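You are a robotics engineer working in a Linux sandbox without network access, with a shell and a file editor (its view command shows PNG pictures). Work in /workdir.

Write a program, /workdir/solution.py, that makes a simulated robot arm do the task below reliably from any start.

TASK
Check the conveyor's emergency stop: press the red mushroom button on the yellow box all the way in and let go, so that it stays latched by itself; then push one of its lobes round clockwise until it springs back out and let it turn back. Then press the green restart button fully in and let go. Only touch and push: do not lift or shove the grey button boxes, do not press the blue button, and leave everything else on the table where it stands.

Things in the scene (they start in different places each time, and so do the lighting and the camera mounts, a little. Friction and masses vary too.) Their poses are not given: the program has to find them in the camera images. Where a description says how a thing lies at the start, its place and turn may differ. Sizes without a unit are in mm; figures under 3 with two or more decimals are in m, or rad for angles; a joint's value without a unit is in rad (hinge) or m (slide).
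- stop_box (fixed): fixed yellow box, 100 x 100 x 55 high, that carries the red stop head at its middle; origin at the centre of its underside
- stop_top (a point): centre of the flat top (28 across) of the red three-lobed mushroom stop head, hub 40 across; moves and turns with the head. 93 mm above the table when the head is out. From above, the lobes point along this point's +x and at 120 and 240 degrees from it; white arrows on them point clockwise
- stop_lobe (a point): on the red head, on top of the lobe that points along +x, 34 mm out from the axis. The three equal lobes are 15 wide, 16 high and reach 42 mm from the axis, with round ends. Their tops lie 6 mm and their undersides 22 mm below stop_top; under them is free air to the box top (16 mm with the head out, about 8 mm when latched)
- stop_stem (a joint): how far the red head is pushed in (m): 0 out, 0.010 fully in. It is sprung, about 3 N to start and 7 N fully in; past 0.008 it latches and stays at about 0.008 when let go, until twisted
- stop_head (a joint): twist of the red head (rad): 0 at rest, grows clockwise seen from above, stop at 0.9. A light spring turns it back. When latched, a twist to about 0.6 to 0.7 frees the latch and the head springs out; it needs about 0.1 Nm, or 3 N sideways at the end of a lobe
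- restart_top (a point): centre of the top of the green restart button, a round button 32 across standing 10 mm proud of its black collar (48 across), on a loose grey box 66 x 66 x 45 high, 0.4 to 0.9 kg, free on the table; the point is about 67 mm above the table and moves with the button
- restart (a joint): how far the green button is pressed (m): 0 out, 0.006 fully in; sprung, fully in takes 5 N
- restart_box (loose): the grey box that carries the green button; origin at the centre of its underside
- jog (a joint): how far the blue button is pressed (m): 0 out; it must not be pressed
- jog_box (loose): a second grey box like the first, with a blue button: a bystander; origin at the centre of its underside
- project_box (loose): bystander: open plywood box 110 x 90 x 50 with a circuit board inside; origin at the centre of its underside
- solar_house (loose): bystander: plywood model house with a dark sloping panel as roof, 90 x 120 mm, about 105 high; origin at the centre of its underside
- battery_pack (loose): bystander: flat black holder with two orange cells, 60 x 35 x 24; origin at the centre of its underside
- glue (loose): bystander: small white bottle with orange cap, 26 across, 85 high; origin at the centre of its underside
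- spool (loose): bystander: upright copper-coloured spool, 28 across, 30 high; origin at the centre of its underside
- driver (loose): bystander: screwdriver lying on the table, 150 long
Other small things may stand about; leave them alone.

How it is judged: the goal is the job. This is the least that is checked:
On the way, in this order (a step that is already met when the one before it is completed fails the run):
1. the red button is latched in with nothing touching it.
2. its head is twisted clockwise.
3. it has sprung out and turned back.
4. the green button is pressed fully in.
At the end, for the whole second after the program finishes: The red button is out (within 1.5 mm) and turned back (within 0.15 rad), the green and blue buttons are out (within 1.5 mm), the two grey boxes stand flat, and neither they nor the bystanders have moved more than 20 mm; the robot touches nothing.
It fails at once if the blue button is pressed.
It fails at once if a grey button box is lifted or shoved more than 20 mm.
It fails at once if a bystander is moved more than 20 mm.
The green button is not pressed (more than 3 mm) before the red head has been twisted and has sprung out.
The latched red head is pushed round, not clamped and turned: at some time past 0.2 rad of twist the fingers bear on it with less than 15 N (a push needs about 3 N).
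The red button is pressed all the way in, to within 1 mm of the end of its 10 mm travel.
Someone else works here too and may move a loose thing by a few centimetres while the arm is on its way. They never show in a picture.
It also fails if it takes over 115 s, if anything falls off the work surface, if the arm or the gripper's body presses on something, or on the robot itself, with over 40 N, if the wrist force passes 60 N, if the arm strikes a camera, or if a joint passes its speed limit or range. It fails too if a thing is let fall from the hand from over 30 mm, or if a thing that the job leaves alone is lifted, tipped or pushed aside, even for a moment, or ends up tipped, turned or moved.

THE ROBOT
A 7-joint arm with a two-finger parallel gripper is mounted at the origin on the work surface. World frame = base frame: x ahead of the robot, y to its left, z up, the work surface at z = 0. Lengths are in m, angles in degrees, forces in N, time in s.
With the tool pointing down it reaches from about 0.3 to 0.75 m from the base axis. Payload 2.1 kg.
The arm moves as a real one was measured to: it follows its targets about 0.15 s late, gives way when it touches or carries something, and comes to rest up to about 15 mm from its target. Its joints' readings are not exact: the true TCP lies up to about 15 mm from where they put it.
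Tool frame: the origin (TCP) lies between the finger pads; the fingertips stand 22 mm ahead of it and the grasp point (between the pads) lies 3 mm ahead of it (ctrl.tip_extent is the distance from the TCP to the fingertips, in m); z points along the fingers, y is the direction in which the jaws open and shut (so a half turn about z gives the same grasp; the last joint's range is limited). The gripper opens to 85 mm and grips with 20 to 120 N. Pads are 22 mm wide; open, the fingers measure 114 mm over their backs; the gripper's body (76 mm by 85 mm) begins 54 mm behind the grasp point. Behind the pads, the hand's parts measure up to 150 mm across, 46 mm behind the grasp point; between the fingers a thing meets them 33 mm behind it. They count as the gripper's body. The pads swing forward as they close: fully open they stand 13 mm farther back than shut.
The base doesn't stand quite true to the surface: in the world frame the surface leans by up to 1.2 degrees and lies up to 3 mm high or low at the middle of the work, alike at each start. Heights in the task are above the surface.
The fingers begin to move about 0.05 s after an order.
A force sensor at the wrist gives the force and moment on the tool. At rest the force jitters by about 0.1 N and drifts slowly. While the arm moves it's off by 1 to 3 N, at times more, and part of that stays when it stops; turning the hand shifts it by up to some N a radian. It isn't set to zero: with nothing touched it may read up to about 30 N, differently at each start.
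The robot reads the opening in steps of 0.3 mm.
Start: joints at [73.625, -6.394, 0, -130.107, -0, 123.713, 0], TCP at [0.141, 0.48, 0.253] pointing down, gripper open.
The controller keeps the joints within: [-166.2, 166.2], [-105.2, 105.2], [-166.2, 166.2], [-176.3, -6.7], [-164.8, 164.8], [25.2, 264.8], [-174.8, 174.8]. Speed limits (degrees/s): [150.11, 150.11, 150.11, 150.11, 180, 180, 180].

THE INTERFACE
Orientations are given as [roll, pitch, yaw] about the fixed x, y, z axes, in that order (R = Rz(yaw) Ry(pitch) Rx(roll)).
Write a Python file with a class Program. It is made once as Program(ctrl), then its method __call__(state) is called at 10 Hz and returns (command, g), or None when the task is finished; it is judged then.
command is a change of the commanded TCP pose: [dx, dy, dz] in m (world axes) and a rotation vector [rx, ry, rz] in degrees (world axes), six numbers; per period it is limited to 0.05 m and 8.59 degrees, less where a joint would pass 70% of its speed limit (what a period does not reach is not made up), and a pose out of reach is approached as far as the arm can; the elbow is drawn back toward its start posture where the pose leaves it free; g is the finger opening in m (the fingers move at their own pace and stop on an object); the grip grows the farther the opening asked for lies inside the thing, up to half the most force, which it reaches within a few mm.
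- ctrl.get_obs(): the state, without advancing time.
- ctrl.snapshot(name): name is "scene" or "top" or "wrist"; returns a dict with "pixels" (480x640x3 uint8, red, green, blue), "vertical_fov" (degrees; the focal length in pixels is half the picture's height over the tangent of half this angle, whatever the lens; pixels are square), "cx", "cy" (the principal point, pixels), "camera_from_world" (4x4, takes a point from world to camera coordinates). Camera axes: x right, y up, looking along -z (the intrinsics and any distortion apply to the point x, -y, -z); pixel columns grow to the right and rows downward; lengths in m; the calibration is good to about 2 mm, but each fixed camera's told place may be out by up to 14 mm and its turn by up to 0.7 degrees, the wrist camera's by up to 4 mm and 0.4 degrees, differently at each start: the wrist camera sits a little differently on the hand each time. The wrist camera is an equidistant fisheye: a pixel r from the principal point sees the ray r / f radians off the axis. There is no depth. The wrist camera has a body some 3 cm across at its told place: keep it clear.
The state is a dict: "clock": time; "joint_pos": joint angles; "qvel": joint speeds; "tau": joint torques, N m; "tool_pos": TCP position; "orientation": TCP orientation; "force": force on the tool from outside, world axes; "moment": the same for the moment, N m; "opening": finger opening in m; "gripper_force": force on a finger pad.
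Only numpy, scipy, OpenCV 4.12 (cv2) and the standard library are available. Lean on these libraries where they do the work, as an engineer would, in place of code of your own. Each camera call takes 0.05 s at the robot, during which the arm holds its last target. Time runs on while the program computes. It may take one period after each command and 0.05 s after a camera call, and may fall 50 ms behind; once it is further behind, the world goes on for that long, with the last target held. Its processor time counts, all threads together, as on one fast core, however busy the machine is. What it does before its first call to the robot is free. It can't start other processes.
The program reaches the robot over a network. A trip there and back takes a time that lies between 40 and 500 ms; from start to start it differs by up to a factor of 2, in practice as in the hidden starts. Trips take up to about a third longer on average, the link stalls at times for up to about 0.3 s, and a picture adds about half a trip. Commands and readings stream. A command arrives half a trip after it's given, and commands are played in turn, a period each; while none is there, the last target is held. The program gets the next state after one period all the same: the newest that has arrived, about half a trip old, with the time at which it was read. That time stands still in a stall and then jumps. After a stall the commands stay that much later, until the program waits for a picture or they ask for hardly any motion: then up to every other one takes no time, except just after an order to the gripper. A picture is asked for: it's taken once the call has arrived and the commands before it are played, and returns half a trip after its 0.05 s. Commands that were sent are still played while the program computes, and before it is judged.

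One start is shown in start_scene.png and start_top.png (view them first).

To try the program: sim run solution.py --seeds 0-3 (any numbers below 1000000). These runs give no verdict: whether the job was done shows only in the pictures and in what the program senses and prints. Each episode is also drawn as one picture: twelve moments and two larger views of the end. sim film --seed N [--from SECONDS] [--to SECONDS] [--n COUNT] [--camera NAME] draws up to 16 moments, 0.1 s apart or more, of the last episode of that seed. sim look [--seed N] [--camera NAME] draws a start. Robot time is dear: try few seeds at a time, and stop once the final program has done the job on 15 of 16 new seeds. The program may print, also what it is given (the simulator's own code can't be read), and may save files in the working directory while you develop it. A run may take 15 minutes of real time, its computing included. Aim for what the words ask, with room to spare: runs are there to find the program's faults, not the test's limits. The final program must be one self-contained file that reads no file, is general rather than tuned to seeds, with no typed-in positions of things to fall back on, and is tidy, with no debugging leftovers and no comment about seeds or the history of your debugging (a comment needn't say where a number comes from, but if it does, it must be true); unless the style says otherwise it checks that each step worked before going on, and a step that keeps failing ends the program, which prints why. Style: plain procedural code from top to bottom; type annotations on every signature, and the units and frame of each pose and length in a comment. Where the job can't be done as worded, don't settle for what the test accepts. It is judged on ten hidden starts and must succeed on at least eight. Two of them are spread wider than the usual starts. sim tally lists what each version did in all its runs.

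View /workdir/start_scene.png

View /workdir/start_top.png

```bash
cd /workdir; ls -la; sim --help; sim run --help; sim look --help; sim film --help; nproc; python3 -V
```

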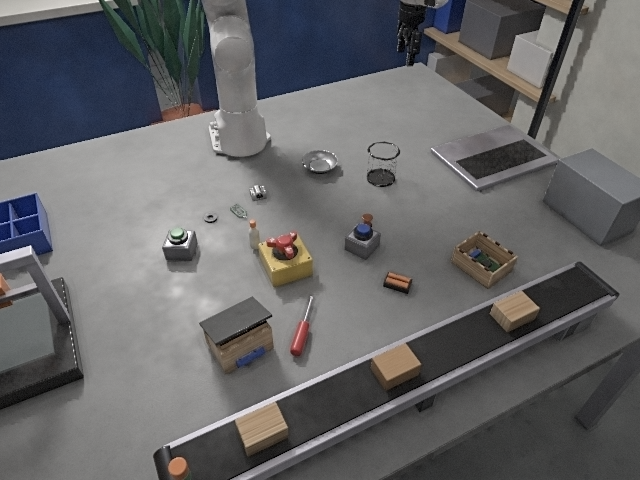

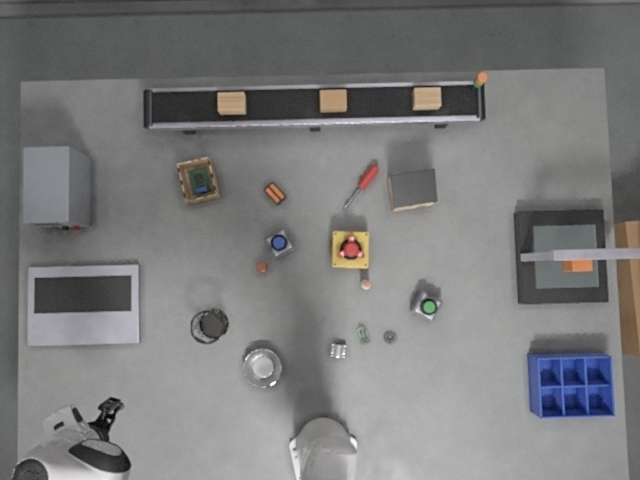

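```text
total 780
drwxr-xr-x  3 agent agent   4096 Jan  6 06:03 .
drwxr-xr-x 23 root  root    4096 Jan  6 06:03 ..
drwxr-xr-x  2 agent agent   4096 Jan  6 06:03 pics
-rw-r--r--  1 agent agent 421638 Jan  1  1970 start_scene.png
-rw-r--r--  1 agent agent 363613 Jan  1  1970 start_top.png
usage: sim [-h] {run,look,film,tally} ...

positional arguments:
  {run,look,film,tally}

options:
  -h, --help            show this help message and exit
usage: sim run [-h] [--seeds SEEDS] [--film] program

positional arguments:
  program

options:
  -h, --help     show this help message and exit
  --seeds SEEDS
  --film
usage: sim look [-h] [--seed SEED] [--camera CAMERA]

options:
  -h, --help       show this help message and exit
  --seed SEED
  --camera CAMERA
usage: sim film [-h] [--seed SEED] [--from START] [--to STOP] [--n N]
                [--camera CAMERA]

options:
  -h, --help       show this help message and exit
  --seed SEED
  --from START
  --to STOP
  --n N
  --camera CAMERA
4
Python 3.13.15
```

```bash
cd /workdir; for s in 1 2 3 4 5 6; do sim look --seed $s --camera top; done; sim look --seed 1 --camera wrist; ls pics; sim tally
```

```text
picture: /workdir/pics/look_1.png
picture: /workdir/pics/look_2.png
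picture: /workdir/pics/look_3.png
picture: /workdir/pics/look_4.png
picture: /workdir/pics/look_5.png
picture: /workdir/pics/look_6.png
picture: /workdir/pics/look_7.png
look_1.png
look_2.png
look_3.png
look_4.png
look_5.png
look_6.png
look_7.png
no runs yet
```

```bash
cd /workdir; python3 -c "
import cv2,numpy as np
a=[cv2.imread(f'pics/look_{i}.png') for i in range(1,8)]
print([x.shape for x in a])
cv2.imwrite('m.png',np.vstack([np.hstack(a[0:3]),np.hstack(a[3:6])]))"
```

View /workdir/m.png

View /workdir/pics/look_7.png

```text
[(480, 640, 3), (480, 640, 3), (480, 640, 3), (480, 640, 3), (480, 640, 3), (480, 640, 3), (480, 640, 3)]
```

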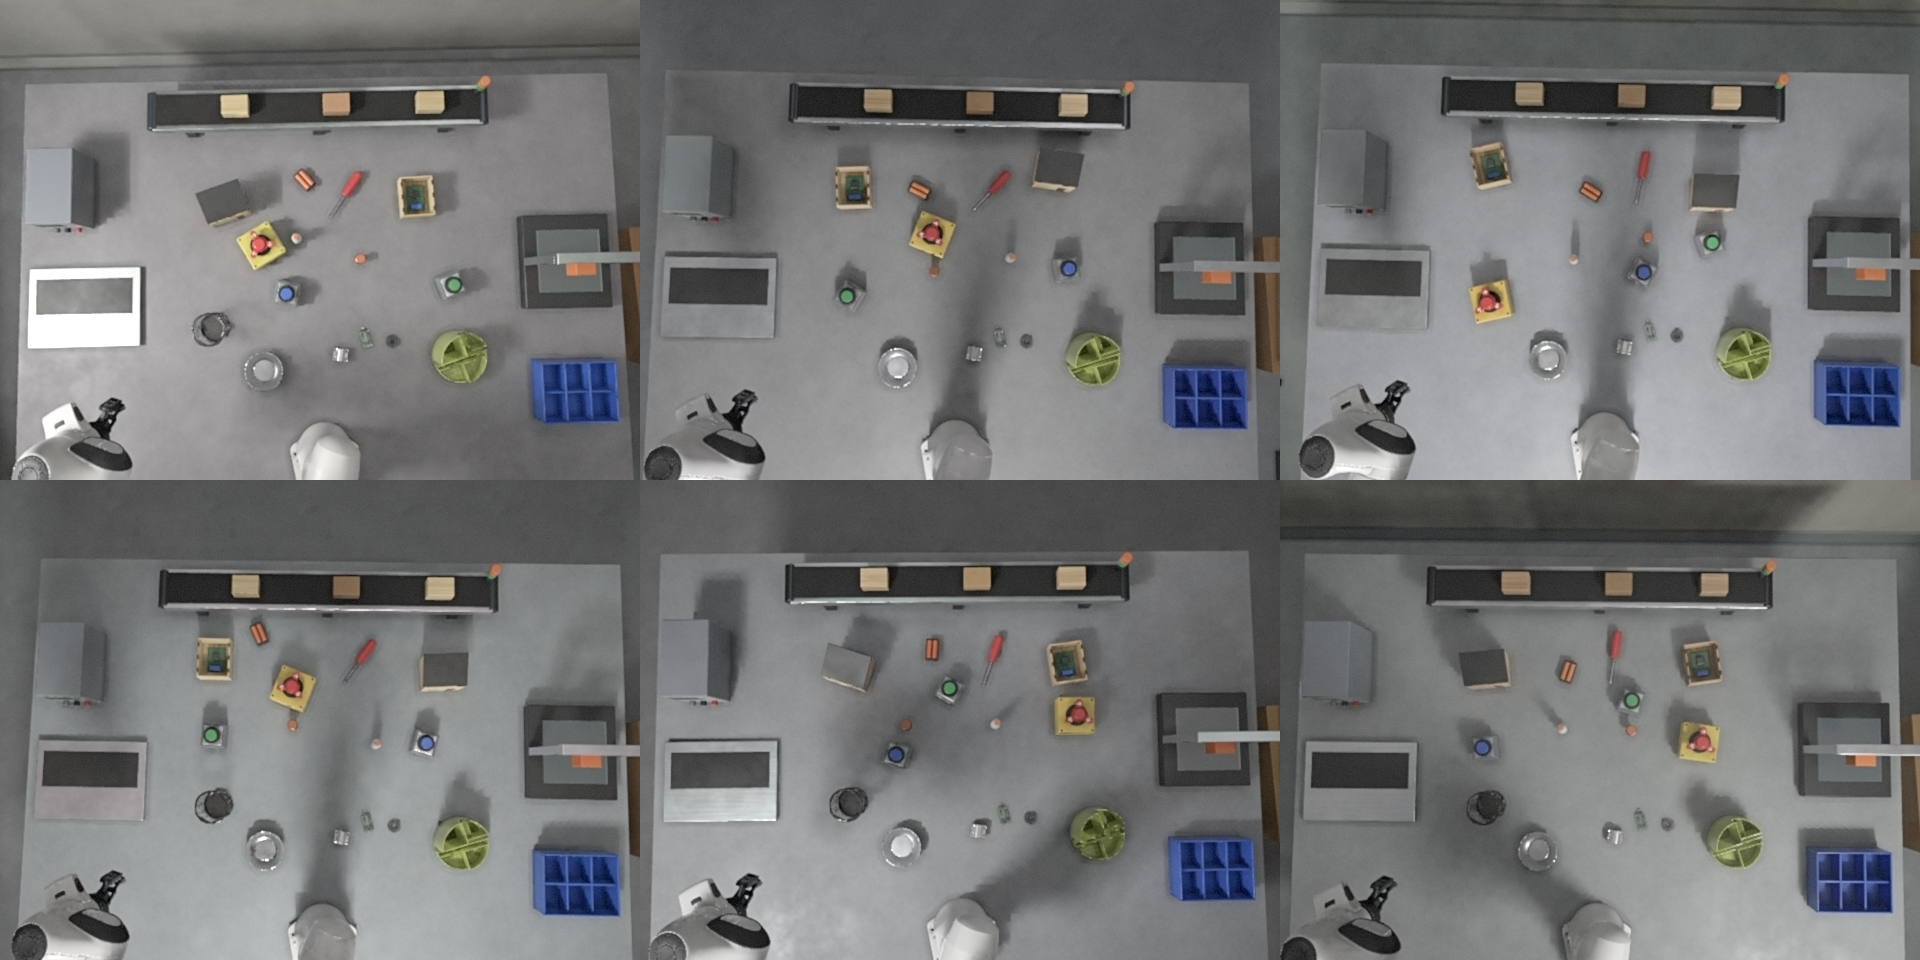

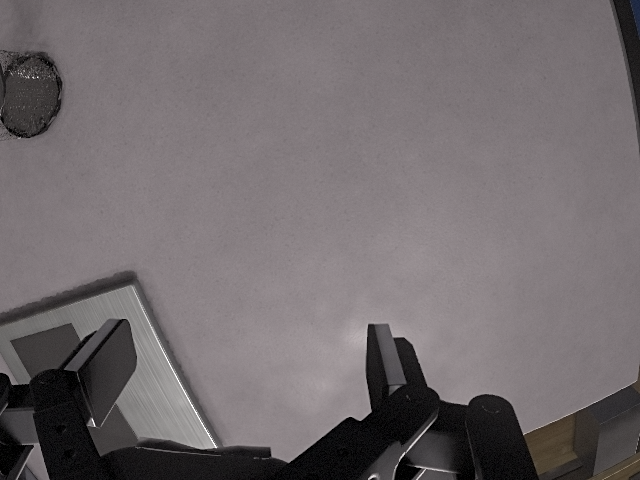

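```bash
cd /workdir; mkdir -p data; cat > explore.py <<'E'
import numpy as np, cv2, pickle, time
from scipy.spatial.transform import Rotation as Rot
def ray(s,u,v,fish=False):
    f=240/np.tan(np.radians(s['vertical_fov'])/2)
    x,y=(u-s['cx'])/f,(v-s['cy'])/f
    d=np.array([x,-y,-1.])
    T=np.linalg.inv(np.array(s['camera_from_world']))
    return T[:3,3],T[:3,:3]@d
def onz(s,u,v,z):
    o,d=ray(s,u,v); return o+d*(z-o[2])/d[2]
class Program:
    def __init__(s,ctrl):
        s.c=ctrl; s.log=[]; s.pics=[]; s.gen=s.run(); s.g=0.0
    def __call__(s,st):
        s.st=st
        r=next(s.gen,None)
        s.log.append((dict(st),s.cmd.copy()))
        if r is None:
            pickle.dump((s.log,s.pics),open('data/ex_%d.pkl'%int(s.tag),'wb')); print(s.tag)
        return r
    def snap(s,n):
        t=s.c.get_obs()['clock']
        p=s.c.snapshot(n); o=s.c.get_obs(); s.pics.append((n,p,dict(o))); print(n,t,o['clock']); return p
    def move(s,p,R,v=0.2):
        p=np.array(p); d=p-s.cmd; rv=(R*s.R.inv()).as_rotvec(degrees=True)
        n=int(max(np.linalg.norm(d)/v*15,np.linalg.norm(rv)/60*15,3))
        u=np.linspace(0,1,n+1); w=np.diff(u*u*(3-2*u))
        for k in w:
            s.cmd=s.cmd+d*k
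            yield np.r_[d*k,rv*k],s.g
        s.R=R
    def wait(s,n):
        for _ in range(n): yield np.zeros(6),s.g
    def run(s):
        st=s.st; print(st, s.c.tip_extent)
        s.cmd=np.array(st['tool_pos']); s.R=Rot.from_euler('xyz',st['orientation'],degrees=True); R0=s.R
        top=s.snap('top'); s.snap('scene'); s.snap('wrist')
        h=cv2.cvtColor(top['pixels'],cv2.COLOR_RGB2HSV)
        def big(m):
            n,l,stt,c=cv2.connectedComponentsWithStats(m); i=1+np.argmax(stt[1:,4]); return c[i]
        P=onz(top,*big(cv2.inRange(h,(21,120,110),(30,255,255))),0.055)
        G=onz(top,*big(cv2.inRange(h,(55,90,100),(80,255,255))),0.067)
        print(P,G); s.tag=abs(P[1])*1e4
        def ori(p): return Rot.from_euler('z',np.degrees(np.arctan2(p[1],p[0]))-73.625,degrees=True)*R0
        for T,z0 in((P,0.093),(G,0.067)):
            R=ori(T)
            for z in (0.25,z0+0.022+0.08,z0+0.022+0.04):
                yield from s.move([T[0],T[1],z],R); yield from s.wait(12); s.snap('wrist')
            s.snap('scene')
            if T is P:
                for ax in range(3):
                  for sg in (1,-1):
                    for k in range(20):
                        d=np.zeros(6); d[ax]=sg*0.001; s.cmd=s.cmd+d[:3]; yield d,s.g
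                    yield from s.wait(8)
                yield from s.move(s.cmd,Rot.from_euler('z',60,degrees=True)*R); yield from s.wait(10); s.snap('wrist')
                yield from s.move(s.cmd,Rot.from_euler('z',-60,degrees=True)*R); yield from s.wait(10); s.snap('wrist')
            yield from s.move([T[0],T[1],0.25],R)
E
sim run explore.py --seeds 1; ls data pics
```

```text
seed 1: stopped at 1.57 s: the program stopped with an error, or used up its computing time (1.57 s)
  peaks (forces smoothed over 0.04 s; joint_speed as a share of its limit): {'wrist_N': 0.04, 'joint_speed': 0.0}
  printed:
    Traceback (most recent call last):
      File "/workdir/explore.py", line 16, in __call__
        r=next(s.gen,None)
      File "/workdir/explore.py", line 42, in run
        G=onz(top,*big(cv2.inRange(h,(55,90,100),(80,255,255))),0.067)
                   ~~~^^^^^^^^^^^^^^^^^^^^^^^^^^^^^^^^^^^^^^^^^
      File "/workdir/explore.py", line 40, in big
        n,l,stt,c=cv2.connectedComponentsWithStats(m); i=1+np.argmax(stt[1:,4]); return c[i]
                                                           ~~~~~~~~~^^^^^^^^^^^
    ValueError: attempt to get argmax of an empty sequence
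    {'clock': 0.0, 'joint_pos': array([ 7.36250989e+01, -6.08478900e+00,  3.61831707e-05, -1.30067952e+02,
            4.25444264e-05,  1.23721691e+02, -6.93993163e-05]), 'qvel': array([-0.04854072, -0.00676274,  0.06983628,  0.02372179,  0.0420155 ,
            0.00589992,  0.01055771]), 'tau': array([  0.25644317, -28.23335113,   0.25871381,  23.53444439,
             0.7066414 ,   2.56436082,  -0.04443953]), 'tool_pos': array([0.14092801, 0.4796094 , 0.25093844]), 'orientation': array([-179.99996824,    0.26147213,   73.62518061]), 'force': array([ 0.69206155, -4.68290967, -2.08908598]), 'moment': array([-0.05087021,  0.007159  , -0.04974447]), 'gripper_force': 0.0, 'opening': 0.085428} 0.022
    top 0.0 0.35
    scene 0.35 0.8667
    wrist 0.8667 1.425
1 run
data:

pics:
look_1.png
look_2.png
look_3.png
look_4.png
look_5.png
look_6.png
look_7.png
```

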